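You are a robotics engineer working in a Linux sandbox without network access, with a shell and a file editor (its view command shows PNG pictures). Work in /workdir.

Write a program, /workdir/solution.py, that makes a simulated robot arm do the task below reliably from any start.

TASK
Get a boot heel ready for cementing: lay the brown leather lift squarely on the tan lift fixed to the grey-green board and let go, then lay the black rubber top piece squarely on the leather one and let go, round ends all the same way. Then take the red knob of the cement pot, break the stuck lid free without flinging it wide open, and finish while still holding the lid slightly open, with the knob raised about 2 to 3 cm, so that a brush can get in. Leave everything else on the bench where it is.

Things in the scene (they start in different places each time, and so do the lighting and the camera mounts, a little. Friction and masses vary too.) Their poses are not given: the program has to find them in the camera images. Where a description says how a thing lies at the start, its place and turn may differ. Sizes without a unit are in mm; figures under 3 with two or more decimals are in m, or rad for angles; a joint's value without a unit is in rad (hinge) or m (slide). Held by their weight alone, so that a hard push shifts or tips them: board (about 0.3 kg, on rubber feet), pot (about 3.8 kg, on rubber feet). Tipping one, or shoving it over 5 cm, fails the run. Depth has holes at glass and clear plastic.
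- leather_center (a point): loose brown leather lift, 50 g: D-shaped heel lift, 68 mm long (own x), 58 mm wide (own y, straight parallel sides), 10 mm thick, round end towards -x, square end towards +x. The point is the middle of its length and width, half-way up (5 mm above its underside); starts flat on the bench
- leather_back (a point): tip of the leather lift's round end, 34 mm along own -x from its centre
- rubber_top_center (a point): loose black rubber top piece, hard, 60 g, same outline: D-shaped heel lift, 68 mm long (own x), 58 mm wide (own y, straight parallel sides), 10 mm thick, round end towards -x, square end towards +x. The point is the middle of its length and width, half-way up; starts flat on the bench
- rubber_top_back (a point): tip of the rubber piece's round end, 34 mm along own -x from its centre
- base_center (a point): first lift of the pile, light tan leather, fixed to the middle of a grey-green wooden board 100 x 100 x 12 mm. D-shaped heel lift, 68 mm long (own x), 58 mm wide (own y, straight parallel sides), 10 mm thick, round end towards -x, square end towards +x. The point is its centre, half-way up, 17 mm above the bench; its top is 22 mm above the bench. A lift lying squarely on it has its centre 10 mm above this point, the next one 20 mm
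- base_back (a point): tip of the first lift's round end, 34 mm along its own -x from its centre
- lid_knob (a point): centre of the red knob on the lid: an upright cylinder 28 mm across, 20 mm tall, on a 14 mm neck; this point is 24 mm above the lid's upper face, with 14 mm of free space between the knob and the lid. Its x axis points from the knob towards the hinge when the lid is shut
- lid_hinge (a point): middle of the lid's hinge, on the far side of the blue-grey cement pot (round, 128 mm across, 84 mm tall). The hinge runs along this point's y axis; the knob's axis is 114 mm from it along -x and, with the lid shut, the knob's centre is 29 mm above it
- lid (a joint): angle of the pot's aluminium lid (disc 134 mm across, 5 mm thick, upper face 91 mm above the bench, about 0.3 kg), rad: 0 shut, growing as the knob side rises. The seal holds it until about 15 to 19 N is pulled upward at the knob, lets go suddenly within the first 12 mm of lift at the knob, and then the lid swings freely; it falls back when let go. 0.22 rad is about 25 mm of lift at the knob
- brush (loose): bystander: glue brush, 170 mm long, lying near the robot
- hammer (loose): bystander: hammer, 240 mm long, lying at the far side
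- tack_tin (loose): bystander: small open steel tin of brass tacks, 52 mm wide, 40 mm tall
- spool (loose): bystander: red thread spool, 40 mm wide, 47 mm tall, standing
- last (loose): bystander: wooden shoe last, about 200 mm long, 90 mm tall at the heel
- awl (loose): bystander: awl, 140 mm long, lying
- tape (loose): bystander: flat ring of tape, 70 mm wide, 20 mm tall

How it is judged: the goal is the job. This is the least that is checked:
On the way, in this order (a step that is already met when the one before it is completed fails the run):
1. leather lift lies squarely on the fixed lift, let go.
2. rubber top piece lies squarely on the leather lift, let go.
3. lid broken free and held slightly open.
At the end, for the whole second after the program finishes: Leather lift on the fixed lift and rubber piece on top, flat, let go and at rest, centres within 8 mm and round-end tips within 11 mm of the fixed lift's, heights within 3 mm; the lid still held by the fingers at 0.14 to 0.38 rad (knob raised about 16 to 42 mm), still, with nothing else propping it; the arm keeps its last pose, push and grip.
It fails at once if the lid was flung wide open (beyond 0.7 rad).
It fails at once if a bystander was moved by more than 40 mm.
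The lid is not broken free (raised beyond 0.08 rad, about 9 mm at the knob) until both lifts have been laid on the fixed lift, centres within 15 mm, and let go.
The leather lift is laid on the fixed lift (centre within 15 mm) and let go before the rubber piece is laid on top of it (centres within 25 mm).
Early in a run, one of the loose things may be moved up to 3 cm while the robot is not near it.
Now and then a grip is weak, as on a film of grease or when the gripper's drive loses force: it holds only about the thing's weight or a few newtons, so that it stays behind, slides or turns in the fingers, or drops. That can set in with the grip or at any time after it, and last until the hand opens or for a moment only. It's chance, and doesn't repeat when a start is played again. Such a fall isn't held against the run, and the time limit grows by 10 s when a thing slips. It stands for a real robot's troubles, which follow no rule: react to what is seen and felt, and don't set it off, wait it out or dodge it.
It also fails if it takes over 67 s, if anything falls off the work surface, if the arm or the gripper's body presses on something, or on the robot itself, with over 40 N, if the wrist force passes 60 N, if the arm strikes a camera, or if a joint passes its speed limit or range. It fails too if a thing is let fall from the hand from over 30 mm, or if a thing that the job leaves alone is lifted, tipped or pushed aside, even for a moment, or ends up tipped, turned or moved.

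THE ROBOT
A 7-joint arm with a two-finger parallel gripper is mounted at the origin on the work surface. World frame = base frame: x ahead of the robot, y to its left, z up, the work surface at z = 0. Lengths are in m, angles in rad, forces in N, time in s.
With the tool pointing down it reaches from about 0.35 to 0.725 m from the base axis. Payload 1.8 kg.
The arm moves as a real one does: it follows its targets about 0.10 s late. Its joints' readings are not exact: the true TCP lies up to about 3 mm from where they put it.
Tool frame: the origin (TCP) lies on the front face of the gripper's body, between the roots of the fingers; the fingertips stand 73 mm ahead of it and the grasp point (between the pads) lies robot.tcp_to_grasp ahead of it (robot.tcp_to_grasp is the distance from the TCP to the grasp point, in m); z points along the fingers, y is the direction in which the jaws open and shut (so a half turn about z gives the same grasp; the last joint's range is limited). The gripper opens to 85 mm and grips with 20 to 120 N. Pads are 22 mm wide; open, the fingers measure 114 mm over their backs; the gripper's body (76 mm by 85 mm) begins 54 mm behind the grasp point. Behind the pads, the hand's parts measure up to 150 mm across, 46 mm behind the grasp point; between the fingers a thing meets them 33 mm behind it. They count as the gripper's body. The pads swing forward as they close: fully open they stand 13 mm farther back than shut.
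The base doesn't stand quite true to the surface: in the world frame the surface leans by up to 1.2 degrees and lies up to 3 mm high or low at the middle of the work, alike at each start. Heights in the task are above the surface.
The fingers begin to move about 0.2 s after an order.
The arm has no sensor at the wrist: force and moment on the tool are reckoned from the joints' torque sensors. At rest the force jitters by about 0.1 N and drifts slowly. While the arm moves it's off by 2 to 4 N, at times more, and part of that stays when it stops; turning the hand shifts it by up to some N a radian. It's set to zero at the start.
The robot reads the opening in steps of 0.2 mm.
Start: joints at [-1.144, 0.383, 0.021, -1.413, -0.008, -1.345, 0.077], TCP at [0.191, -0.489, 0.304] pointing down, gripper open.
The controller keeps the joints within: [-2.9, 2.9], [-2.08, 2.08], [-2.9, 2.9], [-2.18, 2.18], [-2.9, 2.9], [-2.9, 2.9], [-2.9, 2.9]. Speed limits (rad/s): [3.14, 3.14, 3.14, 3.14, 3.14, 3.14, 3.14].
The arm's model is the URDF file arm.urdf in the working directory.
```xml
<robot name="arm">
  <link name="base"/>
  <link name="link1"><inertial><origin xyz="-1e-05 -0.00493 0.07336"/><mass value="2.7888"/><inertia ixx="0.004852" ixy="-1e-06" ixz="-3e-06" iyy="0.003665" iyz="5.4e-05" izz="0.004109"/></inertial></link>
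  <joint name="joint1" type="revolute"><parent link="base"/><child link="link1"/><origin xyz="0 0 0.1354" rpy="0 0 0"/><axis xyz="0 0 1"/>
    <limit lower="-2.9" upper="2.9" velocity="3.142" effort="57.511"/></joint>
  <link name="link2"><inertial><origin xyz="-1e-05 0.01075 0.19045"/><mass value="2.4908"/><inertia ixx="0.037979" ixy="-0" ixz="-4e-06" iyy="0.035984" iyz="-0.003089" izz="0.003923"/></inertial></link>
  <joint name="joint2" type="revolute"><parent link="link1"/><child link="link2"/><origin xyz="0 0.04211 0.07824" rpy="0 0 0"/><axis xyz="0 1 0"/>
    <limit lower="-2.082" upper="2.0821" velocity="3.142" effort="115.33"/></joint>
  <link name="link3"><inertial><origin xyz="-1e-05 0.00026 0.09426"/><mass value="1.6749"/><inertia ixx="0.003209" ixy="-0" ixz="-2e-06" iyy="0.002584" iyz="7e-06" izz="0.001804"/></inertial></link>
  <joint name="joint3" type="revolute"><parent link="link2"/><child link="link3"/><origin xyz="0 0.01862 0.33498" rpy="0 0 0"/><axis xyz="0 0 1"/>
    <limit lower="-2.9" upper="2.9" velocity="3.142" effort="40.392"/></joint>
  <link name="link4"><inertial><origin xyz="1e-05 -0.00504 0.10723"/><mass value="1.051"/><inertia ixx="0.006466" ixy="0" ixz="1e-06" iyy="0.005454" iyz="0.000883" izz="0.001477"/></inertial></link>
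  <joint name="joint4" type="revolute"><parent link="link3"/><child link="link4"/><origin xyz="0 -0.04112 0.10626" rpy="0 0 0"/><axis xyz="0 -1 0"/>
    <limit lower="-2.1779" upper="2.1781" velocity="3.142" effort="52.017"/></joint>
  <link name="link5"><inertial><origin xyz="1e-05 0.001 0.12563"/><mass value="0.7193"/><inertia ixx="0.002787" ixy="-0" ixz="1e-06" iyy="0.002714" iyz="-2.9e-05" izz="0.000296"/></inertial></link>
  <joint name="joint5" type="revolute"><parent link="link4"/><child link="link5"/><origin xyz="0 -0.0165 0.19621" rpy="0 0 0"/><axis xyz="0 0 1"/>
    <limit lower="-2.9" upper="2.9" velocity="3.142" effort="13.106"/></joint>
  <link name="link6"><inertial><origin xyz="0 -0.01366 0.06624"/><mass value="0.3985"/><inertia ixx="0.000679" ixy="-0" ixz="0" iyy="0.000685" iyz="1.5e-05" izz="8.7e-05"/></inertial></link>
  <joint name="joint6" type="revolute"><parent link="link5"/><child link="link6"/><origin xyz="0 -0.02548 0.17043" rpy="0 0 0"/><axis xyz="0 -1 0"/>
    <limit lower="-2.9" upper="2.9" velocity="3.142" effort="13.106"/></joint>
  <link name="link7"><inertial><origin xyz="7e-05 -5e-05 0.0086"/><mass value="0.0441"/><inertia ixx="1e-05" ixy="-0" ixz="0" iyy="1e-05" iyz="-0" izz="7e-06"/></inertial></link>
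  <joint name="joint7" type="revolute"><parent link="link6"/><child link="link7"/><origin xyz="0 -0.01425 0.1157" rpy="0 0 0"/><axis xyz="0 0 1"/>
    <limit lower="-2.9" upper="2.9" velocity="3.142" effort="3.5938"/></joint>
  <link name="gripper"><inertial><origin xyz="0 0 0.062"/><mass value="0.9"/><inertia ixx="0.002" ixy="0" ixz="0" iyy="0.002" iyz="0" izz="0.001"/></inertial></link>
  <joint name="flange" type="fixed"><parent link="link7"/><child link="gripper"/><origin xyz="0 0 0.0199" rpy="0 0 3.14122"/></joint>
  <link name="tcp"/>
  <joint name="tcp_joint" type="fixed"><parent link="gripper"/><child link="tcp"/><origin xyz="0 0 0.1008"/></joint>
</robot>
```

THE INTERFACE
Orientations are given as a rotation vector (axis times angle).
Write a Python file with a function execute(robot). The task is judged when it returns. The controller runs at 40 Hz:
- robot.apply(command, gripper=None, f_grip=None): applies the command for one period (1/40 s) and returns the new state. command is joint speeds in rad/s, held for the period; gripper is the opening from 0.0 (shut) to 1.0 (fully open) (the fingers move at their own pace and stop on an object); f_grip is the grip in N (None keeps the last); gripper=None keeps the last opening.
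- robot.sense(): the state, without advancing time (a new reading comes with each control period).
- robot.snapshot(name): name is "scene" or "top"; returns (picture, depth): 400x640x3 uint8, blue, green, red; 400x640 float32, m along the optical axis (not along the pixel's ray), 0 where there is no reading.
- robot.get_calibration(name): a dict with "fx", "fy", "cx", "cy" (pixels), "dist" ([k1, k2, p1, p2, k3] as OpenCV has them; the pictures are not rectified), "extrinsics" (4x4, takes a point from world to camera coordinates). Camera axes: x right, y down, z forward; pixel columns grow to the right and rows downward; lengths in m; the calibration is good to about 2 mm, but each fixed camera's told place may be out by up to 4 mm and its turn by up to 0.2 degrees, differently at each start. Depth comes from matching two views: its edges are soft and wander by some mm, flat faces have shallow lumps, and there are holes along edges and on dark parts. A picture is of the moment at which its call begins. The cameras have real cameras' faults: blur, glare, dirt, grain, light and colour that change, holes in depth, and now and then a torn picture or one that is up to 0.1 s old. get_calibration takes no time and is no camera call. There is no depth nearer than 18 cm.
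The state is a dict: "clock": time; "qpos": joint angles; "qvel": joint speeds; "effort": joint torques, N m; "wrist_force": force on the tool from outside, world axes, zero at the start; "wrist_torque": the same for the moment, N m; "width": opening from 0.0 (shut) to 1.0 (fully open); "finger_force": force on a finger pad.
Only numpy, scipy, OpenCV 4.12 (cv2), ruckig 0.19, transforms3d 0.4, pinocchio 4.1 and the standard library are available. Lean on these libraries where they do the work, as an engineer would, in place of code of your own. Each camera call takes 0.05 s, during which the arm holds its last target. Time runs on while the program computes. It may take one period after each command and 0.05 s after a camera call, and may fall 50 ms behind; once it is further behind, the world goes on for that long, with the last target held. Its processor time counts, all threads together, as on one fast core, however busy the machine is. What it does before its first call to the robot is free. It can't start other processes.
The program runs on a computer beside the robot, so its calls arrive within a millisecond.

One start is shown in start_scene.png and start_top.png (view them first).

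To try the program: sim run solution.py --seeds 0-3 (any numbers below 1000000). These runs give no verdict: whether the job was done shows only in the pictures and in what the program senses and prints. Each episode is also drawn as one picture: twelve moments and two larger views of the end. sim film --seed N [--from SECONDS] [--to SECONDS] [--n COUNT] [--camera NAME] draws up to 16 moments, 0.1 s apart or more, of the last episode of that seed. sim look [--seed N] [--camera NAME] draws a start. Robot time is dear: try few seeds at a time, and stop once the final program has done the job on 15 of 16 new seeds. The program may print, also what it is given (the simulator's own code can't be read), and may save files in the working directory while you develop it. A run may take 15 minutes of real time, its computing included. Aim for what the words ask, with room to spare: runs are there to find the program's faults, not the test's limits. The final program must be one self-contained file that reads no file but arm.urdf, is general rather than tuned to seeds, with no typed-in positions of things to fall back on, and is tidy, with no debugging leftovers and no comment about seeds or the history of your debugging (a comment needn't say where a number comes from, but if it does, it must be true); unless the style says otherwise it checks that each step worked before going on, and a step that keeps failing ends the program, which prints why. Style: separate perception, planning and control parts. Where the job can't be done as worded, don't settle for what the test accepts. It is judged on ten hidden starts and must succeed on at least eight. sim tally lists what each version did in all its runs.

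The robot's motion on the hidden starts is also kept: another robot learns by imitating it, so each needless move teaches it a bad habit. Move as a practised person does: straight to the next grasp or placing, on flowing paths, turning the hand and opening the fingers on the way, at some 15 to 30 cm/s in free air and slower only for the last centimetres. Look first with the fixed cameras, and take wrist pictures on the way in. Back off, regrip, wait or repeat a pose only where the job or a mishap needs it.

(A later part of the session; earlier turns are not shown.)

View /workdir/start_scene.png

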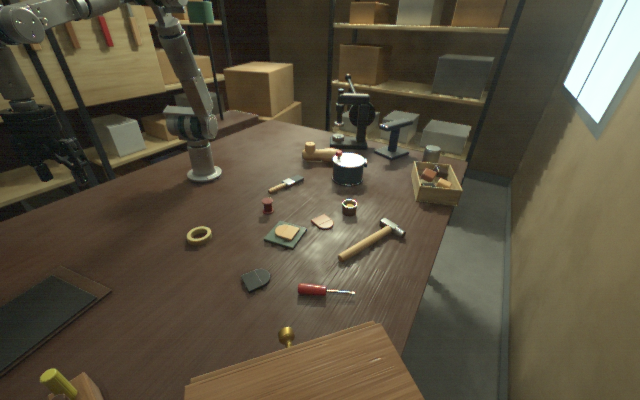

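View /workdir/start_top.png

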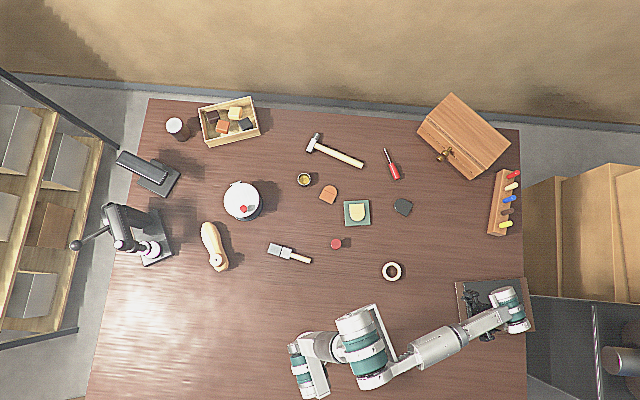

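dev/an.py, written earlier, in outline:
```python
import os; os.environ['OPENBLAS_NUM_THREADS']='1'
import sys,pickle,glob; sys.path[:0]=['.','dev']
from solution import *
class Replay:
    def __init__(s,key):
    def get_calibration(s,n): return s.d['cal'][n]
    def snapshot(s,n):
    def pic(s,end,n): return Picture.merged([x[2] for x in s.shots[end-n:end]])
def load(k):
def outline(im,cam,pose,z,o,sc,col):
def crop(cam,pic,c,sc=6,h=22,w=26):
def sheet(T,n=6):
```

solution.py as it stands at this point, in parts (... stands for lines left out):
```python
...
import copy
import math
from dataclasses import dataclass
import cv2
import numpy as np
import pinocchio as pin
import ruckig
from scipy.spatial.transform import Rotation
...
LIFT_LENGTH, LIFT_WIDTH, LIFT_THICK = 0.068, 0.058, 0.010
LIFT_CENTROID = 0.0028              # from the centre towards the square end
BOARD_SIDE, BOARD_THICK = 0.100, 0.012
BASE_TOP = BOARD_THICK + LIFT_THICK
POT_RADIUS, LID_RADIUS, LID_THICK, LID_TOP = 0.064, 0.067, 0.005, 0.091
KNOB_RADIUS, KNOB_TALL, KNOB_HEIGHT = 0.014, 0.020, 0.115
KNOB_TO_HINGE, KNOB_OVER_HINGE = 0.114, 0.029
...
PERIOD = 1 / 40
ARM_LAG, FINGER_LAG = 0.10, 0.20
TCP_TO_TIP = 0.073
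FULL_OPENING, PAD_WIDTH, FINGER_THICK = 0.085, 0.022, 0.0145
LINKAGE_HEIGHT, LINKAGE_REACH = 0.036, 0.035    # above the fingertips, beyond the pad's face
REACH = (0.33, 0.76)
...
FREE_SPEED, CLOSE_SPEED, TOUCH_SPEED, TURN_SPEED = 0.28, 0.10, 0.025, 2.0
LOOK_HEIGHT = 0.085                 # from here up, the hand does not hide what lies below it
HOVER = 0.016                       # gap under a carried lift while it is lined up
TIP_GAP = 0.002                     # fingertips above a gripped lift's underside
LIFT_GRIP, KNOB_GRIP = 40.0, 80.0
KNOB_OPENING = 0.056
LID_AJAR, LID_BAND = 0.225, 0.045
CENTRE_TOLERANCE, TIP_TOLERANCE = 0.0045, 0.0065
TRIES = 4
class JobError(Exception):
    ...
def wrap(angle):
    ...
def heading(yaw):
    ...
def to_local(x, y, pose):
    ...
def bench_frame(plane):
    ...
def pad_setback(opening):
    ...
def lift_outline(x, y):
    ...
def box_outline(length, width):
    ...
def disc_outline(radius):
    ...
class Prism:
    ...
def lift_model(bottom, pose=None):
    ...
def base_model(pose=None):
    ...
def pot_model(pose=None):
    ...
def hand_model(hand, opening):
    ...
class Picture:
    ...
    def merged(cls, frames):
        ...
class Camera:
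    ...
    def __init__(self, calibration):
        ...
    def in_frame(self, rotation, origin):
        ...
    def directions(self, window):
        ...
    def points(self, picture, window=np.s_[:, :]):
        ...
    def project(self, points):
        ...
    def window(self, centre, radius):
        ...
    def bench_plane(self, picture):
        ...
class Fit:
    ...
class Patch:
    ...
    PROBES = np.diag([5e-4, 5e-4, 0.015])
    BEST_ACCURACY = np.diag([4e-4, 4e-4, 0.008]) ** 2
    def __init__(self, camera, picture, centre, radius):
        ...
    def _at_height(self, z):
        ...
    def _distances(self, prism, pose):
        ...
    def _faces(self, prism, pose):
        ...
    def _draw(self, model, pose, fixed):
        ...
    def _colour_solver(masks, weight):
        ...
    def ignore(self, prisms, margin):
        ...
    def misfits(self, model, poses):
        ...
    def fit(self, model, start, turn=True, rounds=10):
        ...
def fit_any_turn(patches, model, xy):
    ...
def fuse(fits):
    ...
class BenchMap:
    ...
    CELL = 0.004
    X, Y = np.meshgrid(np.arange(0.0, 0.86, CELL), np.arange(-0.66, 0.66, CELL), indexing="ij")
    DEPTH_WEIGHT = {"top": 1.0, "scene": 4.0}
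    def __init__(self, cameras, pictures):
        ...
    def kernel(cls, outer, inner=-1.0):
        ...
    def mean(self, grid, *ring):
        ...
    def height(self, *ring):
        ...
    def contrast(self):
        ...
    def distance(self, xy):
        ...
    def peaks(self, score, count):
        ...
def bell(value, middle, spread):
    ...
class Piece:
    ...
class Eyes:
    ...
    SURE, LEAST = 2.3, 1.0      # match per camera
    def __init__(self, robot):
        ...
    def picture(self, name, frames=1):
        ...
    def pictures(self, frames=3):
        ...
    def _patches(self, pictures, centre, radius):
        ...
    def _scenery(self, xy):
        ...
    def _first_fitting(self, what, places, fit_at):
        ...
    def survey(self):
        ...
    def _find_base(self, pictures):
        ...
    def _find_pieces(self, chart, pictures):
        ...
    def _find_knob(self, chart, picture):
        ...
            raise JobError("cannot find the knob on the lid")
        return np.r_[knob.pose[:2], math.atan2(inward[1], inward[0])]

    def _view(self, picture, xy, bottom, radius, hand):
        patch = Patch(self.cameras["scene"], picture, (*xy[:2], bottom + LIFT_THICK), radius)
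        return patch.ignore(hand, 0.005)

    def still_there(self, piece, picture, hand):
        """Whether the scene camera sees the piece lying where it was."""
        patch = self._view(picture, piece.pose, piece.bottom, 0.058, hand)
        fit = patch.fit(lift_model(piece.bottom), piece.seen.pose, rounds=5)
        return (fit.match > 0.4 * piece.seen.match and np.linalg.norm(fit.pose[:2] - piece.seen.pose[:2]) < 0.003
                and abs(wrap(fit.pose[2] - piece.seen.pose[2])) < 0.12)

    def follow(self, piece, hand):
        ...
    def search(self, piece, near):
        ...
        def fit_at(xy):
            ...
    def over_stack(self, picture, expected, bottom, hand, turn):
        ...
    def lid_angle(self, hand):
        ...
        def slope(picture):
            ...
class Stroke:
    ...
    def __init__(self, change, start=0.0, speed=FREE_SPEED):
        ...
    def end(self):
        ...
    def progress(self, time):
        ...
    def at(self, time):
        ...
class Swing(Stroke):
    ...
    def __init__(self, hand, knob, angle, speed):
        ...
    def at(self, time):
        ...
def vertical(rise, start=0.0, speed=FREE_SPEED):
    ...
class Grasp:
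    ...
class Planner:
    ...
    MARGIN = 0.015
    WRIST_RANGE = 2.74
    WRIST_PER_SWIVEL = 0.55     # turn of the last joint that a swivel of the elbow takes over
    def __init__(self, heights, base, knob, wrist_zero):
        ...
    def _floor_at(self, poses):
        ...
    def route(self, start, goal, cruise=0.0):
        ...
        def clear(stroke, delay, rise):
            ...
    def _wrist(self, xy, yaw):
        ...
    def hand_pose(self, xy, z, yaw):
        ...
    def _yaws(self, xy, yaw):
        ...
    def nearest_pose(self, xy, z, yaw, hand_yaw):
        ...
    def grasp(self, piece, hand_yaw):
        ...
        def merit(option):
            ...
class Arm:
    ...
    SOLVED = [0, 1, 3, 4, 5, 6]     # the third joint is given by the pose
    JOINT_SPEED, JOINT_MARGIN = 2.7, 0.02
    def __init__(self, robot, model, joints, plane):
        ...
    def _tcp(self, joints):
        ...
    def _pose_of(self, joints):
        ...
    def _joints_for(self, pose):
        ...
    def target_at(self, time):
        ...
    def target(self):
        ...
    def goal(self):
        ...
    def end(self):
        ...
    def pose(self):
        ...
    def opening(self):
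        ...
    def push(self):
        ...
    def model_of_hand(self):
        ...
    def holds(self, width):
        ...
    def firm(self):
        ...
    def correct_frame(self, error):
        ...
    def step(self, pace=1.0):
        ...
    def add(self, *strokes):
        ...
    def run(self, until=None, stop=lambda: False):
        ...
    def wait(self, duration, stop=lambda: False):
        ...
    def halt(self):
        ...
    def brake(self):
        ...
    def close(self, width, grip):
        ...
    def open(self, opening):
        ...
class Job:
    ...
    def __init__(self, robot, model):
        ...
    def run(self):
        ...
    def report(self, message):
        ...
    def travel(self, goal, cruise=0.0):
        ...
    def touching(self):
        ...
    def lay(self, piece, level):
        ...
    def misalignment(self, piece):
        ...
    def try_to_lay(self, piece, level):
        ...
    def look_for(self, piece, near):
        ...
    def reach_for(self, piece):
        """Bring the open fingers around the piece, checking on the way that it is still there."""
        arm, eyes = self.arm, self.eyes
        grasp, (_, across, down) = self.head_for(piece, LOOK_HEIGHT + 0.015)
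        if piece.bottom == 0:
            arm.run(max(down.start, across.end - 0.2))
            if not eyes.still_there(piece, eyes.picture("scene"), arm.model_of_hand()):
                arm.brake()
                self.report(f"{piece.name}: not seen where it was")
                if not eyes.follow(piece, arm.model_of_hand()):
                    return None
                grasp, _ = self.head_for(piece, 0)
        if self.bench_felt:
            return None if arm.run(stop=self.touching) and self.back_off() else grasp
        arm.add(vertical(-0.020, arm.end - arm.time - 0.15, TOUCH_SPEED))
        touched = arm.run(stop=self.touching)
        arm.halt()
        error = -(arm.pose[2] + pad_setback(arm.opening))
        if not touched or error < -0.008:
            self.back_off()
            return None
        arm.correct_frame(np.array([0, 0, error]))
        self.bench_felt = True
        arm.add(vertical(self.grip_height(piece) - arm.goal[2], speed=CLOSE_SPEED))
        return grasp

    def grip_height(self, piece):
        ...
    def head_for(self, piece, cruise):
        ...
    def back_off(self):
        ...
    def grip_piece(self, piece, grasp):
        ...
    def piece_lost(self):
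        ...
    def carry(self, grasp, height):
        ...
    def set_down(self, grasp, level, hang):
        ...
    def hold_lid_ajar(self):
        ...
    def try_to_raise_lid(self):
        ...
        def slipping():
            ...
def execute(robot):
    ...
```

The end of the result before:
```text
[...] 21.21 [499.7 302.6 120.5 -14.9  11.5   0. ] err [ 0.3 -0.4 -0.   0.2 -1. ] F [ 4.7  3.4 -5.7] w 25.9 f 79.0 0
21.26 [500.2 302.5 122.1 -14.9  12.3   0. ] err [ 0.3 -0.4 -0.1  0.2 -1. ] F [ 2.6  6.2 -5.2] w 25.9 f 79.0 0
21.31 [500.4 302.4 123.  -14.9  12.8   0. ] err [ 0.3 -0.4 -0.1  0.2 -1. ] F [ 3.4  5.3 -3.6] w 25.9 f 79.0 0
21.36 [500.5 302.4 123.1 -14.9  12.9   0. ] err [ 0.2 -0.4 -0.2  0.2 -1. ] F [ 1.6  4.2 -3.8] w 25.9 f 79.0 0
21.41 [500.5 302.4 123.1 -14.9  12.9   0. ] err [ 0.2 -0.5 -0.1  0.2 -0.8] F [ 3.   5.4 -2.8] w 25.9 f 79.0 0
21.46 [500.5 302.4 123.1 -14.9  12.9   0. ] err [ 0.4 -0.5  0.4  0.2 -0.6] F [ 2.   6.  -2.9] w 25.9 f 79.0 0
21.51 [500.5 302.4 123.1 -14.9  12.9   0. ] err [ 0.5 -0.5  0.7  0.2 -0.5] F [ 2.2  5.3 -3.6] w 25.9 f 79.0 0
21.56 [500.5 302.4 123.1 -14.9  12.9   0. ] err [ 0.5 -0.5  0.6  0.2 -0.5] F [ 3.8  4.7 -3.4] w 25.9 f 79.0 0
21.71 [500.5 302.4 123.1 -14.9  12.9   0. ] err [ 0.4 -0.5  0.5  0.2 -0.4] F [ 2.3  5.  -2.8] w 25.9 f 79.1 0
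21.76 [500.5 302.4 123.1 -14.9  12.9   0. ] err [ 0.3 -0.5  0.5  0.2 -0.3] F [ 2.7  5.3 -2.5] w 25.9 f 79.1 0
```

```bash
cd /workdir; python3 - <<'E'
import sys; sys.path.insert(0,'dev')
from an import *
for k in('97535_','30907'):
    r=Replay(glob.glob('data/r*'+k+'*')[0]);L=r.d['log'];q=r.shots[0][1]['qpos'].copy();print(q*1000,r.shots[0][1]['clock'])
    for s in r.shots[1:7]:print((s[1]['qpos']-q)*1000,s[1]['clock'])
    Q=q+np.cumsum([l[0] for l in L],0)/40;last=0
    for i in range(8,len(L)):
        if max(abs(l[0]).max() for l in L[i-8:i+1])<.1 and i-last>25: last=i;print('%.1f'%L[i][3]['clock'],Q[i],(L[i][3]['qpos']-Q[i-4])*1000)
    if k=='97535_':
        for i in range(70,125,2): print('   %.2f'%L[i][3]['clock'],(L[i][3]['qpos']-Q[i-4])*1000,L[i][0]*10)
E
```

```text
[-1146.4   383.3    25.4 -1413.7    -3.4 -1345.1    76.6] 0.0
[ 0.3  0.2  0.3 -0.1  2.7  0.1 -0. ] 0.05
[ 0.4  0.   0.2 -0.   2.9  0.2  0. ] 0.1
[-0.   0.1  0.  -0.   1.   0.2  0. ] 0.15
[ 0.1  0.1  0.1 -0.   0.1  0.2 -0. ] 0.2
[ 0.2  0.1  0.2 -0.1  3.   0.3  0. ] 0.25
[ 962.7  211.   -25.6  -23.1  -11.5  229.3 -192.1] 2.6833
3.4 [-0.2  0.8 -0.  -1.5 -0.  -0.9 -0.1] [ 1.  -1.7 -4.4  2.6 -5.5 -0.2 -1.6]
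4.3 [-0.2  0.8 -0.  -1.5 -0.  -0.9 -0.1] [ 8.3  3.2 -5.2 -1.7 -3.   4.2  4.4]
6.7 [-0.2  0.7 -0.  -1.5 -0.  -0.9 -0.2] [ 2.6 -0.7 -4.6  0.3 -4.4  0.1  0.3]
8.6 [ 0.   1.  -0.  -1.  -0.  -1.2 -0.3] [ 2.2 -0.5 -3.3  3.3 -3.7 -0.8  0.3]
9.3 [ 0.   1.  -0.  -1.  -0.  -1.2 -0.3] [ 2.7 -0.5 -4.6  1.  -5.3 -0.9  0.2]
11.7 [ 0.2  0.7 -0.  -1.7 -0.  -0.8  1.4] [ 1.8 -1.9 -5.8  1.5 -6.1 -0.8  0.1]
13.5 [ 0.   0.9 -0.  -1.  -0.  -1.3 -0.3] [ 5.2 -1.  -3.5 -3.8 -1.2 -0.5 -4.6]
14.2 [ 0.   1.  -0.  -1.  -0.  -1.2 -0.3] [ 1.5  0.3 -4.3  4.9 -4.9  0.4 -0.2]
17.0 [ 0.6  0.6 -0.  -1.4  0.  -1.1  0.9] [ 2.5 -1.2 -6.1  0.5 -6.  -0.8  2.8]
18.4 [ 0.5  0.7 -0.  -1.2  0.2 -1.4  0.7] [ 2.5  0.5 -3.3 -2.4 -3.4  6.9  0.8]
19.4 [ 0.6  0.6 -0.  -1.4  0.  -1.2  0.8] [ 1.2  2.  -3.5  7.8 -2.8 -5.5 -1.1]
20.2 [ 0.6  0.6 -0.  -1.4  0.  -1.1  0.9] [ 0.7  0.7 -5.4  0.5 -5.9 -2.3 -0.1]
21.5 [ 0.5  0.7 -0.  -1.2  0.2 -1.4  0.7] [ 5.7 -2.9 -4.9 -3.3 -5.1  5.1 -1.3]
22.3 [ 0.5  0.7 -0.  -1.2  0.2 -1.4  0.7] [ 3.4 -0.2 -4.2  0.3 -1.4  0.1 -2.2]
   2.31 [ 3.8 -4.7 -2.  -2.  -3.1 -3.8 -1.1] [ 4.5  3.1 -0.1  3.   0.1  0.  -1.8]
   2.36 [ 3.8 -4.7 -2.  -2.  -3.1 -3.9 -1.2] [ 4.4  3.2 -0.1  3.3  0.1 -0.1 -1.9]
   2.41 [ 3.7 -4.6 -2.  -1.9 -3.1 -3.9 -1.3] [ 4.3  3.3 -0.1  3.5  0.1 -0.2 -2.1]
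   2.46 [ 3.7 -4.6 -1.9 -1.8 -3.1 -3.5 -1.5] [ 4.2  3.4 -0.1  3.8  0.1 -0.4 -2.2]
   2.51 [ 3.6 -4.5 -1.9 -1.8 -3.1 -2.5 -1.7] [ 4.   3.5 -0.1  3.9  0.1 -0.5 -2.2]
   2.56 [ 3.5 -4.5 -1.8 -1.8 -3.1 -1.6 -1.9] [ 3.6  3.5 -0.1  3.6  0.1 -0.2 -2.1]
   2.61 [ 3.2 -4.7 -1.6 -2.5 -2.7 -0.8 -1.7] [ 3.   3.4 -0.1  2.8  0.1  0.6 -1.9]
   2.66 [ 3.2 -4.9 -1.3 -4.  -2.7  1.9 -1.3] [ 2.2  3.2 -0.1  1.4  0.1  1.9 -1.4]
   2.76 [18.4  9.  -0.3  1.7  1.6 11.7 -8.6] [ 1.3  3.1 -0.  -0.3  0.   3.3 -0.9]
   2.81 [12.4  2.  -0.1 -4.2  7.5  6.3 -3.6] [ 0.6  3.  -0.  -1.6 -0.   4.6 -0.4]
   2.86 [ 7.5 -1.7 -2.3 -4.4 -9.3  3.8 -2. ] [ 0.2  3.  -0.  -2.3 -0.   5.4 -0.1]
   2.91 [ 1.3 -2.6 -3.2 -0.5 -4.2  7.7 -1.3] [-0.   3.1 -0.  -2.5 -0.   5.7  0. ]
   2.96 [ -0.4  -2.4  -4.1   2.2 -10.6   6.5  -1.5] [-0.   3.2  0.  -2.3 -0.   5.6  0. ]
   3.01 [-0.7 -2.2 -4.7  3.9 -5.4  4.9 -1.8] [-0.   3.1  0.  -2.  -0.   5.1  0. ]
   3.06 [ 0.6 -2.  -4.4  4.7 -4.9  2.8 -2. ] [-0.   2.7  0.  -1.5 -0.   4.2  0. ]
   3.11 [ 1.4 -2.4 -4.3  5.2 -4.2  0.9 -2.2] [-0.   2.1  0.  -1.  -0.   3.1  0. ]
   3.16 [ 1.3 -2.9 -4.3  5.4 -4.6 -0.8 -2.4] [-0.   1.3  0.  -0.6 -0.   1.9  0. ]
   3.21 [ 0.4 -3.4 -4.3  5.4 -3.9 -2.  -2.5] [-0.   0.7  0.  -0.3 -0.   1.   0. ]
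   3.26 [ 0.3 -3.3 -4.6  4.8 -7.4 -2.7 -2.6] [-0.   0.5  0.  -0.2 -0.   0.7  0. ]
   3.31 [ 0.4 -2.8 -4.4  4.  -4.6 -1.7 -2.5] [-0.   0.4  0.  -0.2 -0.   0.5  0. ]
   3.36 [ 1.  -2.1 -4.3  3.2 -4.8 -0.9 -1.9] [-0.   0.4  0.  -0.1 -0.   0.5  0. ]
   3.41 [ 1.  -1.7 -4.4  2.6 -5.5 -0.2 -1.6] [-0.   0.4  0.  -0.1 -0.   0.5  0. ]
   3.46 [ 1.  -1.4 -4.5  2.1 -6.4  0.2 -1.2] [-0.   0.4  0.  -0.1 -0.   0.5  0. ]
   3.51 [ 1.2 -1.1 -4.5  1.7 -5.6  0.4 -1. ] [-0.   0.4  0.  -0.1 -0.   0.5  0. ]
   3.56 [ 1.7 -0.9 -4.4  1.3 -5.4  0.5 -0.8] [-0.   0.4  0.  -0.1 -0.   0.5  0. ]
   3.61 [ 2.  -0.6 -4.4  1.1 -5.5  0.5 -0.6] [-0.   0.4  0.  -0.1 -0.   0.5  0. ]
   3.66 [ 2.2 -0.5 -4.4  0.9 -5.7  0.5 -0.5] [-0.   0.4  0.  -0.1 -0.   0.5  0. ]
   3.71 [ 2.4 -0.3 -4.4  0.7 -5.6  0.5 -0.3] [-0.   0.4  0.  -0.1 -0.   0.5  0. ]
[-1146.4   383.3    25.4 -1413.7    -3.4 -1345.1    76.6] 0.0
[ 0.3  0.2  0.3 -0.1  2.7  0.1 -0. ] 0.05
[ 0.4  0.   0.2 -0.   2.9  0.2 -0. ] 0.1
[-0.   0.1  0.  -0.   1.   0.2 -0. ] 0.15
[ 0.1  0.1  0.1 -0.   0.1  0.2 -0. ] 0.2
[ 0.2  0.1  0.2 -0.1  3.   0.3 -0. ] 0.25
[ 0.2  0.1  0.2 -0.1  2.6  0.4 -0. ] 0.3
3.6 [-0.1  0.7 -0.  -1.6 -0.  -0.9 -2.1] [ 2.4 -2.8 -3.2  2.6 -4.7 -0.2 -2.6]
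4.7 [-0.1  0.7 -0.  -1.6 -0.  -0.9 -2.1] [ 6.1  3.5 -5.9 -1.6 -8.2  8.5  0.3]
6.7 [-0.3  0.8 -0.  -1.3 -0.  -1.1  0.1] [ 3.3 -0.9 -5.8  1.9 -4.2 -3.1  3.4]
7.4 [-0.3  0.8 -0.  -1.3 -0.  -1.   0.1] [ 2.5 -2.6 -4.7  0.7 -4.4 -1.   0.1]
9.3 [ 0.1  0.4 -0.  -1.6 -0.  -1.1  0.5] [ 4.   1.1 -2.8  1.6 -4.9 -1.2 -0.6]
12.1 [ 0.1  0.5 -0.  -2.  -0.  -0.7  2.3] [ 4.  -2.3 -4.4  0.4 -5.6  0.   0.6]
14.6 [-0.3  0.8 -0.  -1.3 -0.  -1.1  0.1] [ 2.4 -0.2 -4.9  1.4 -3.1 -1.2 -3.5]
15.3 [-0.3  0.8 -0.  -1.3 -0.  -1.   0.1] [ 2.2 -1.6 -5.1  1.5 -4.8 -4.9 -0.2]
17.1 [ 0.1  0.4 -0.  -1.6 -0.  -1.1  0.5] [ 5.4 -0.4 -4.1  1.7 -3.9 -1.7  3.3]
19.9 [-0.3  0.8 -0.  -1.3 -0.  -1.  -0. ] [ 3.2 -0.7 -5.1  1.4 -4.5  0.8 -1.9]
20.9 [-0.3  0.8 -0.  -1.3 -0.  -1.1  0.1] [ 1.9 -3.9 -4.9  0.1 -3.2 -2.1  1.4]
21.6 [-0.3  0.8 -0.  -1.3 -0.  -1.1  0.1] [ 3.1 -0.6 -4.5  0.9 -4.7 -0.6  0.1]
23.5 [ 0.1  0.4 -0.  -1.6 -0.  -1.1  0.5] [ 5.   1.  -3.4  1.  -4.2 -1.2 -0.8]
26.5 [-0.3  0.8 -0.  -1.3 -0.  -1.   0. ] [ 1.3 -0.9 -6.1  1.3 -5.2  0.9 -2.1]
27.4 [-0.3  0.8 -0.  -1.3 -0.  -1.1  0.1] [ 2.9  4.4 -4.3 -1.6 -5.7  1.2  0. ]
28.1 [-0.3  0.8 -0.  -1.3 -0.  -1.   0.1] [ 2.7 -3.  -4.2  1.4 -4.1 -1.8  0.2]
30.0 [ 0.1  0.4 -0.  -1.6 -0.  -1.1  0.5] [ 5.4  1.1 -5.2  0.9 -5.4 -1.2  3.3]
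32.7 [-0.3  0.8 -0.  -1.3 -0.  -1.   0.1] [ 3.  -0.8 -3.4  1.4 -4.8  0.8 -1.6]
33.7 [-0.3  0.8 -0.  -1.3 -0.  -1.1  0.1] [ 1.4 -3.6 -4.9  0.3 -4.7 -2.9  2. ]
34.5 [-0.3  0.8 -0.  -1.3 -0.  -1.   0.1] [ 2.8 -0.8 -4.8  0.8 -4.2 -1.6 -0.6]
36.5 [ 0.1  0.4 -0.  -1.6 -0.  -1.1  0.5] [ 5.4  1.  -4.7  1.6 -4.7 -1.4 -0.7]
39.2 [-0.3  0.8 -0.  -1.3 -0.  -1.   0. ] [ 2.8 -1.  -4.9  1.3 -4.8  1.  -2.1]
40.3 [-0.3  0.8 -0.  -1.3 -0.  -1.1  0.1] [ 2.8 -3.  -4.9  0.4 -5.2 -2.8  0.1]
41.1 [-0.3  0.8 -0.  -1.3 -0.  -1.   0.1] [ 2.9  2.  -4.7  0.6 -4.6 -1.7  0.8]
43.0 [ 0.1  0.4 -0.  -1.6 -0.  -1.1  0.5] [ 3.9 -0.8 -2.8  1.8 -3.7 -1.5  2.4]
44.5 [ 0.1  0.4 -0.  -1.6 -0.  -1.1  0.5] [ 3.  -0.9 -4.5 -0.2 -5.1  0.4  0.2]
```

```bash
cd /workdir; cat > dev/t8.py <<'E'
import sys; sys.path.insert(0,'dev')
from an import *
T=[]
for k in sys.argv[1:]:
  r,e=load(k);cam=e.cameras['scene'];hinge=np.r_[e.knob[:2]+KNOB_TO_HINGE*heading(e.knob[2]),e.knob[2]]
  pics=[e.shut_lid]+[r.pic(i-(4 if n=='end' else 0),2) for n,i,a,b in r.d['ev'] if n in('lid_angle','end')]
  for pic in pics[:4]:
    im,o=crop(cam,pic,np.r_[e.knob[:2]+.045*heading(e.knob[2]),.1],8,20,26)
    p=cam.points(pic,cam.window((*hinge[:2],.1),.15));x,y=to_local(p[:,0],p[:,1],hinge);m=abs(y)<.05;g=np.zeros_like(im)
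    for a in(0,.1,.2,.3): cv2.line(g,(360,int(260-10)),(0,int(250-360*np.tan(a))),(0,90,0))
    for a,b,c in zip(x[m],p[m,2],y[m]): cv2.circle(g,(int(360+a*2000),int(260-(b-.086)*2000)),1,(255,128+int(c*2500),128-int(c*2500)),-1)
    T.append(np.vstack([im,g]))
sheet(T,4)
E
python3 dev/t8.py 97535_
```

View /workdir/dev/a.png

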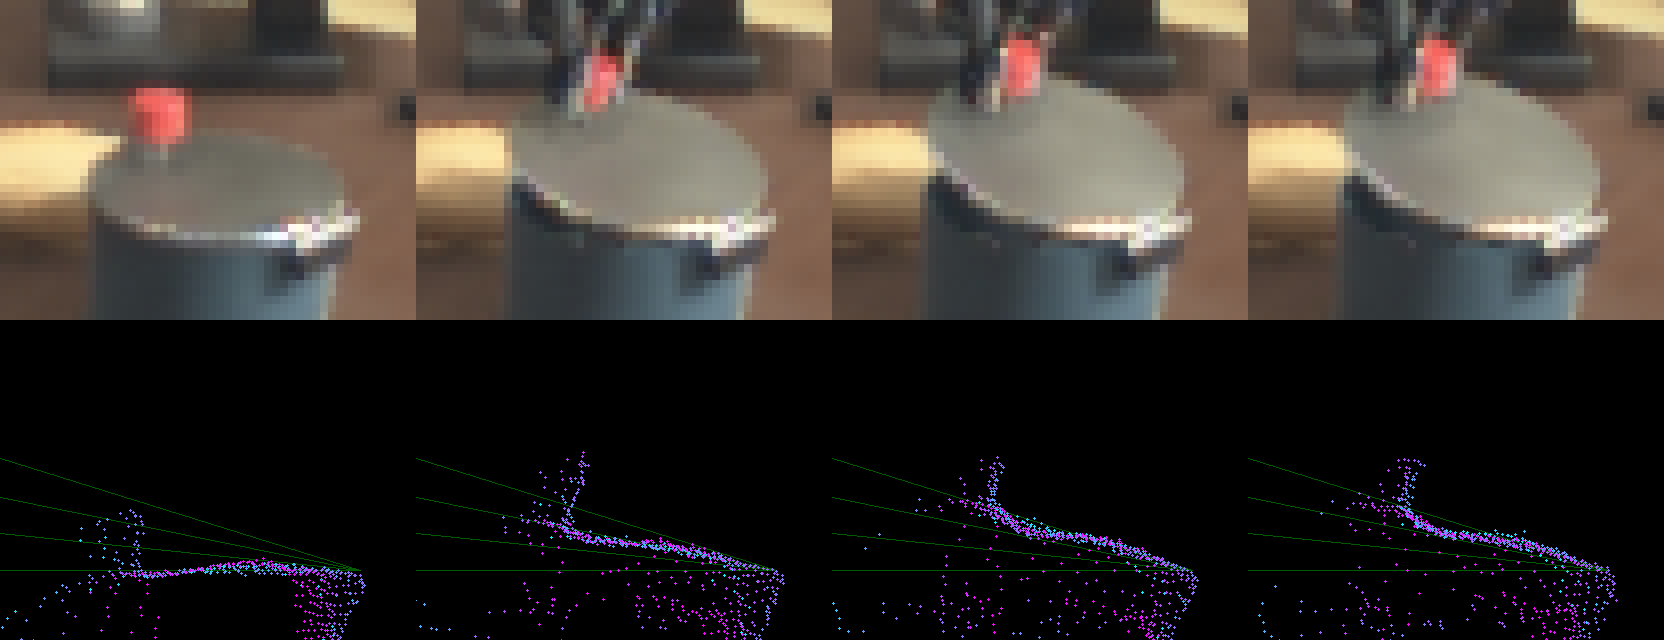

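```bash
cd /workdir; cat > dev/t9.py <<'E'
import sys; sys.path.insert(0,'dev')
from an import *
T=[]
for k in sys.argv[1:]:
  r,e=load(k);cam=e.cameras['scene']
  for n,i,a,b in r.d['ev']:
    if n=='still_there':
        (p,_,(_,hand,op)),_,_=a;pic=r.pic(i,1);P=e.leather if p['name'][0]=='l' else e.rubber
        patch=e._view(pic,p['pose'],0,.058,hand_model(hand,op));f=patch.fit(lift_model(0),P.seen.pose,rounds=5)
        print(k,p['name'],r.shots[i-1][1]['clock'],b[0],rel(f.pose,P.seen.pose),'%.1f %.1f'%(f.match,P.seen.match),patch.used.sum())
        im,o=crop(cam,pic,(*p['pose'][:2],.03));outline(im,cam,P.seen.pose,.01,o,6,(0,255,0));T.append(im)
    if n=='follow':print('  follow',b[0],rel(b[1][0]['pose'],a[0][0]['pose']))
sheet(T,4)
E
python3 dev/t9.py 97535_ 17330 30907
```

View /workdir/dev/a.png

```text
97535_ leather lift 2.6833 True [ 0.  -0.2 -0.3] 5.8 5.7 743
97535_ leather lift 5.1583 False [-8.2  2.4  0.3] 5.9 5.7 734
  follow True [-9.   2.1  1.9]
97535_ rubber top piece 10.8083 True [0.2 0.1 0.3] 4.6 4.5 419
17330 leather lift 2.725 True [ 0.   0.2 -0.7] 5.1 4.9 787
17330 rubber top piece 10.7417 False [ -4.5 -16.9   7.9] 1.2 3.3 714
  follow True [  3.3 -27.6  -0.6]
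30907 leather lift 2.9 True [-0.2  0.1  0.7] 3.0 3.2 683
30907 rubber top piece 11.2167 True [ 1.6 -0.6  3.6] 1.6 2.4 451
```

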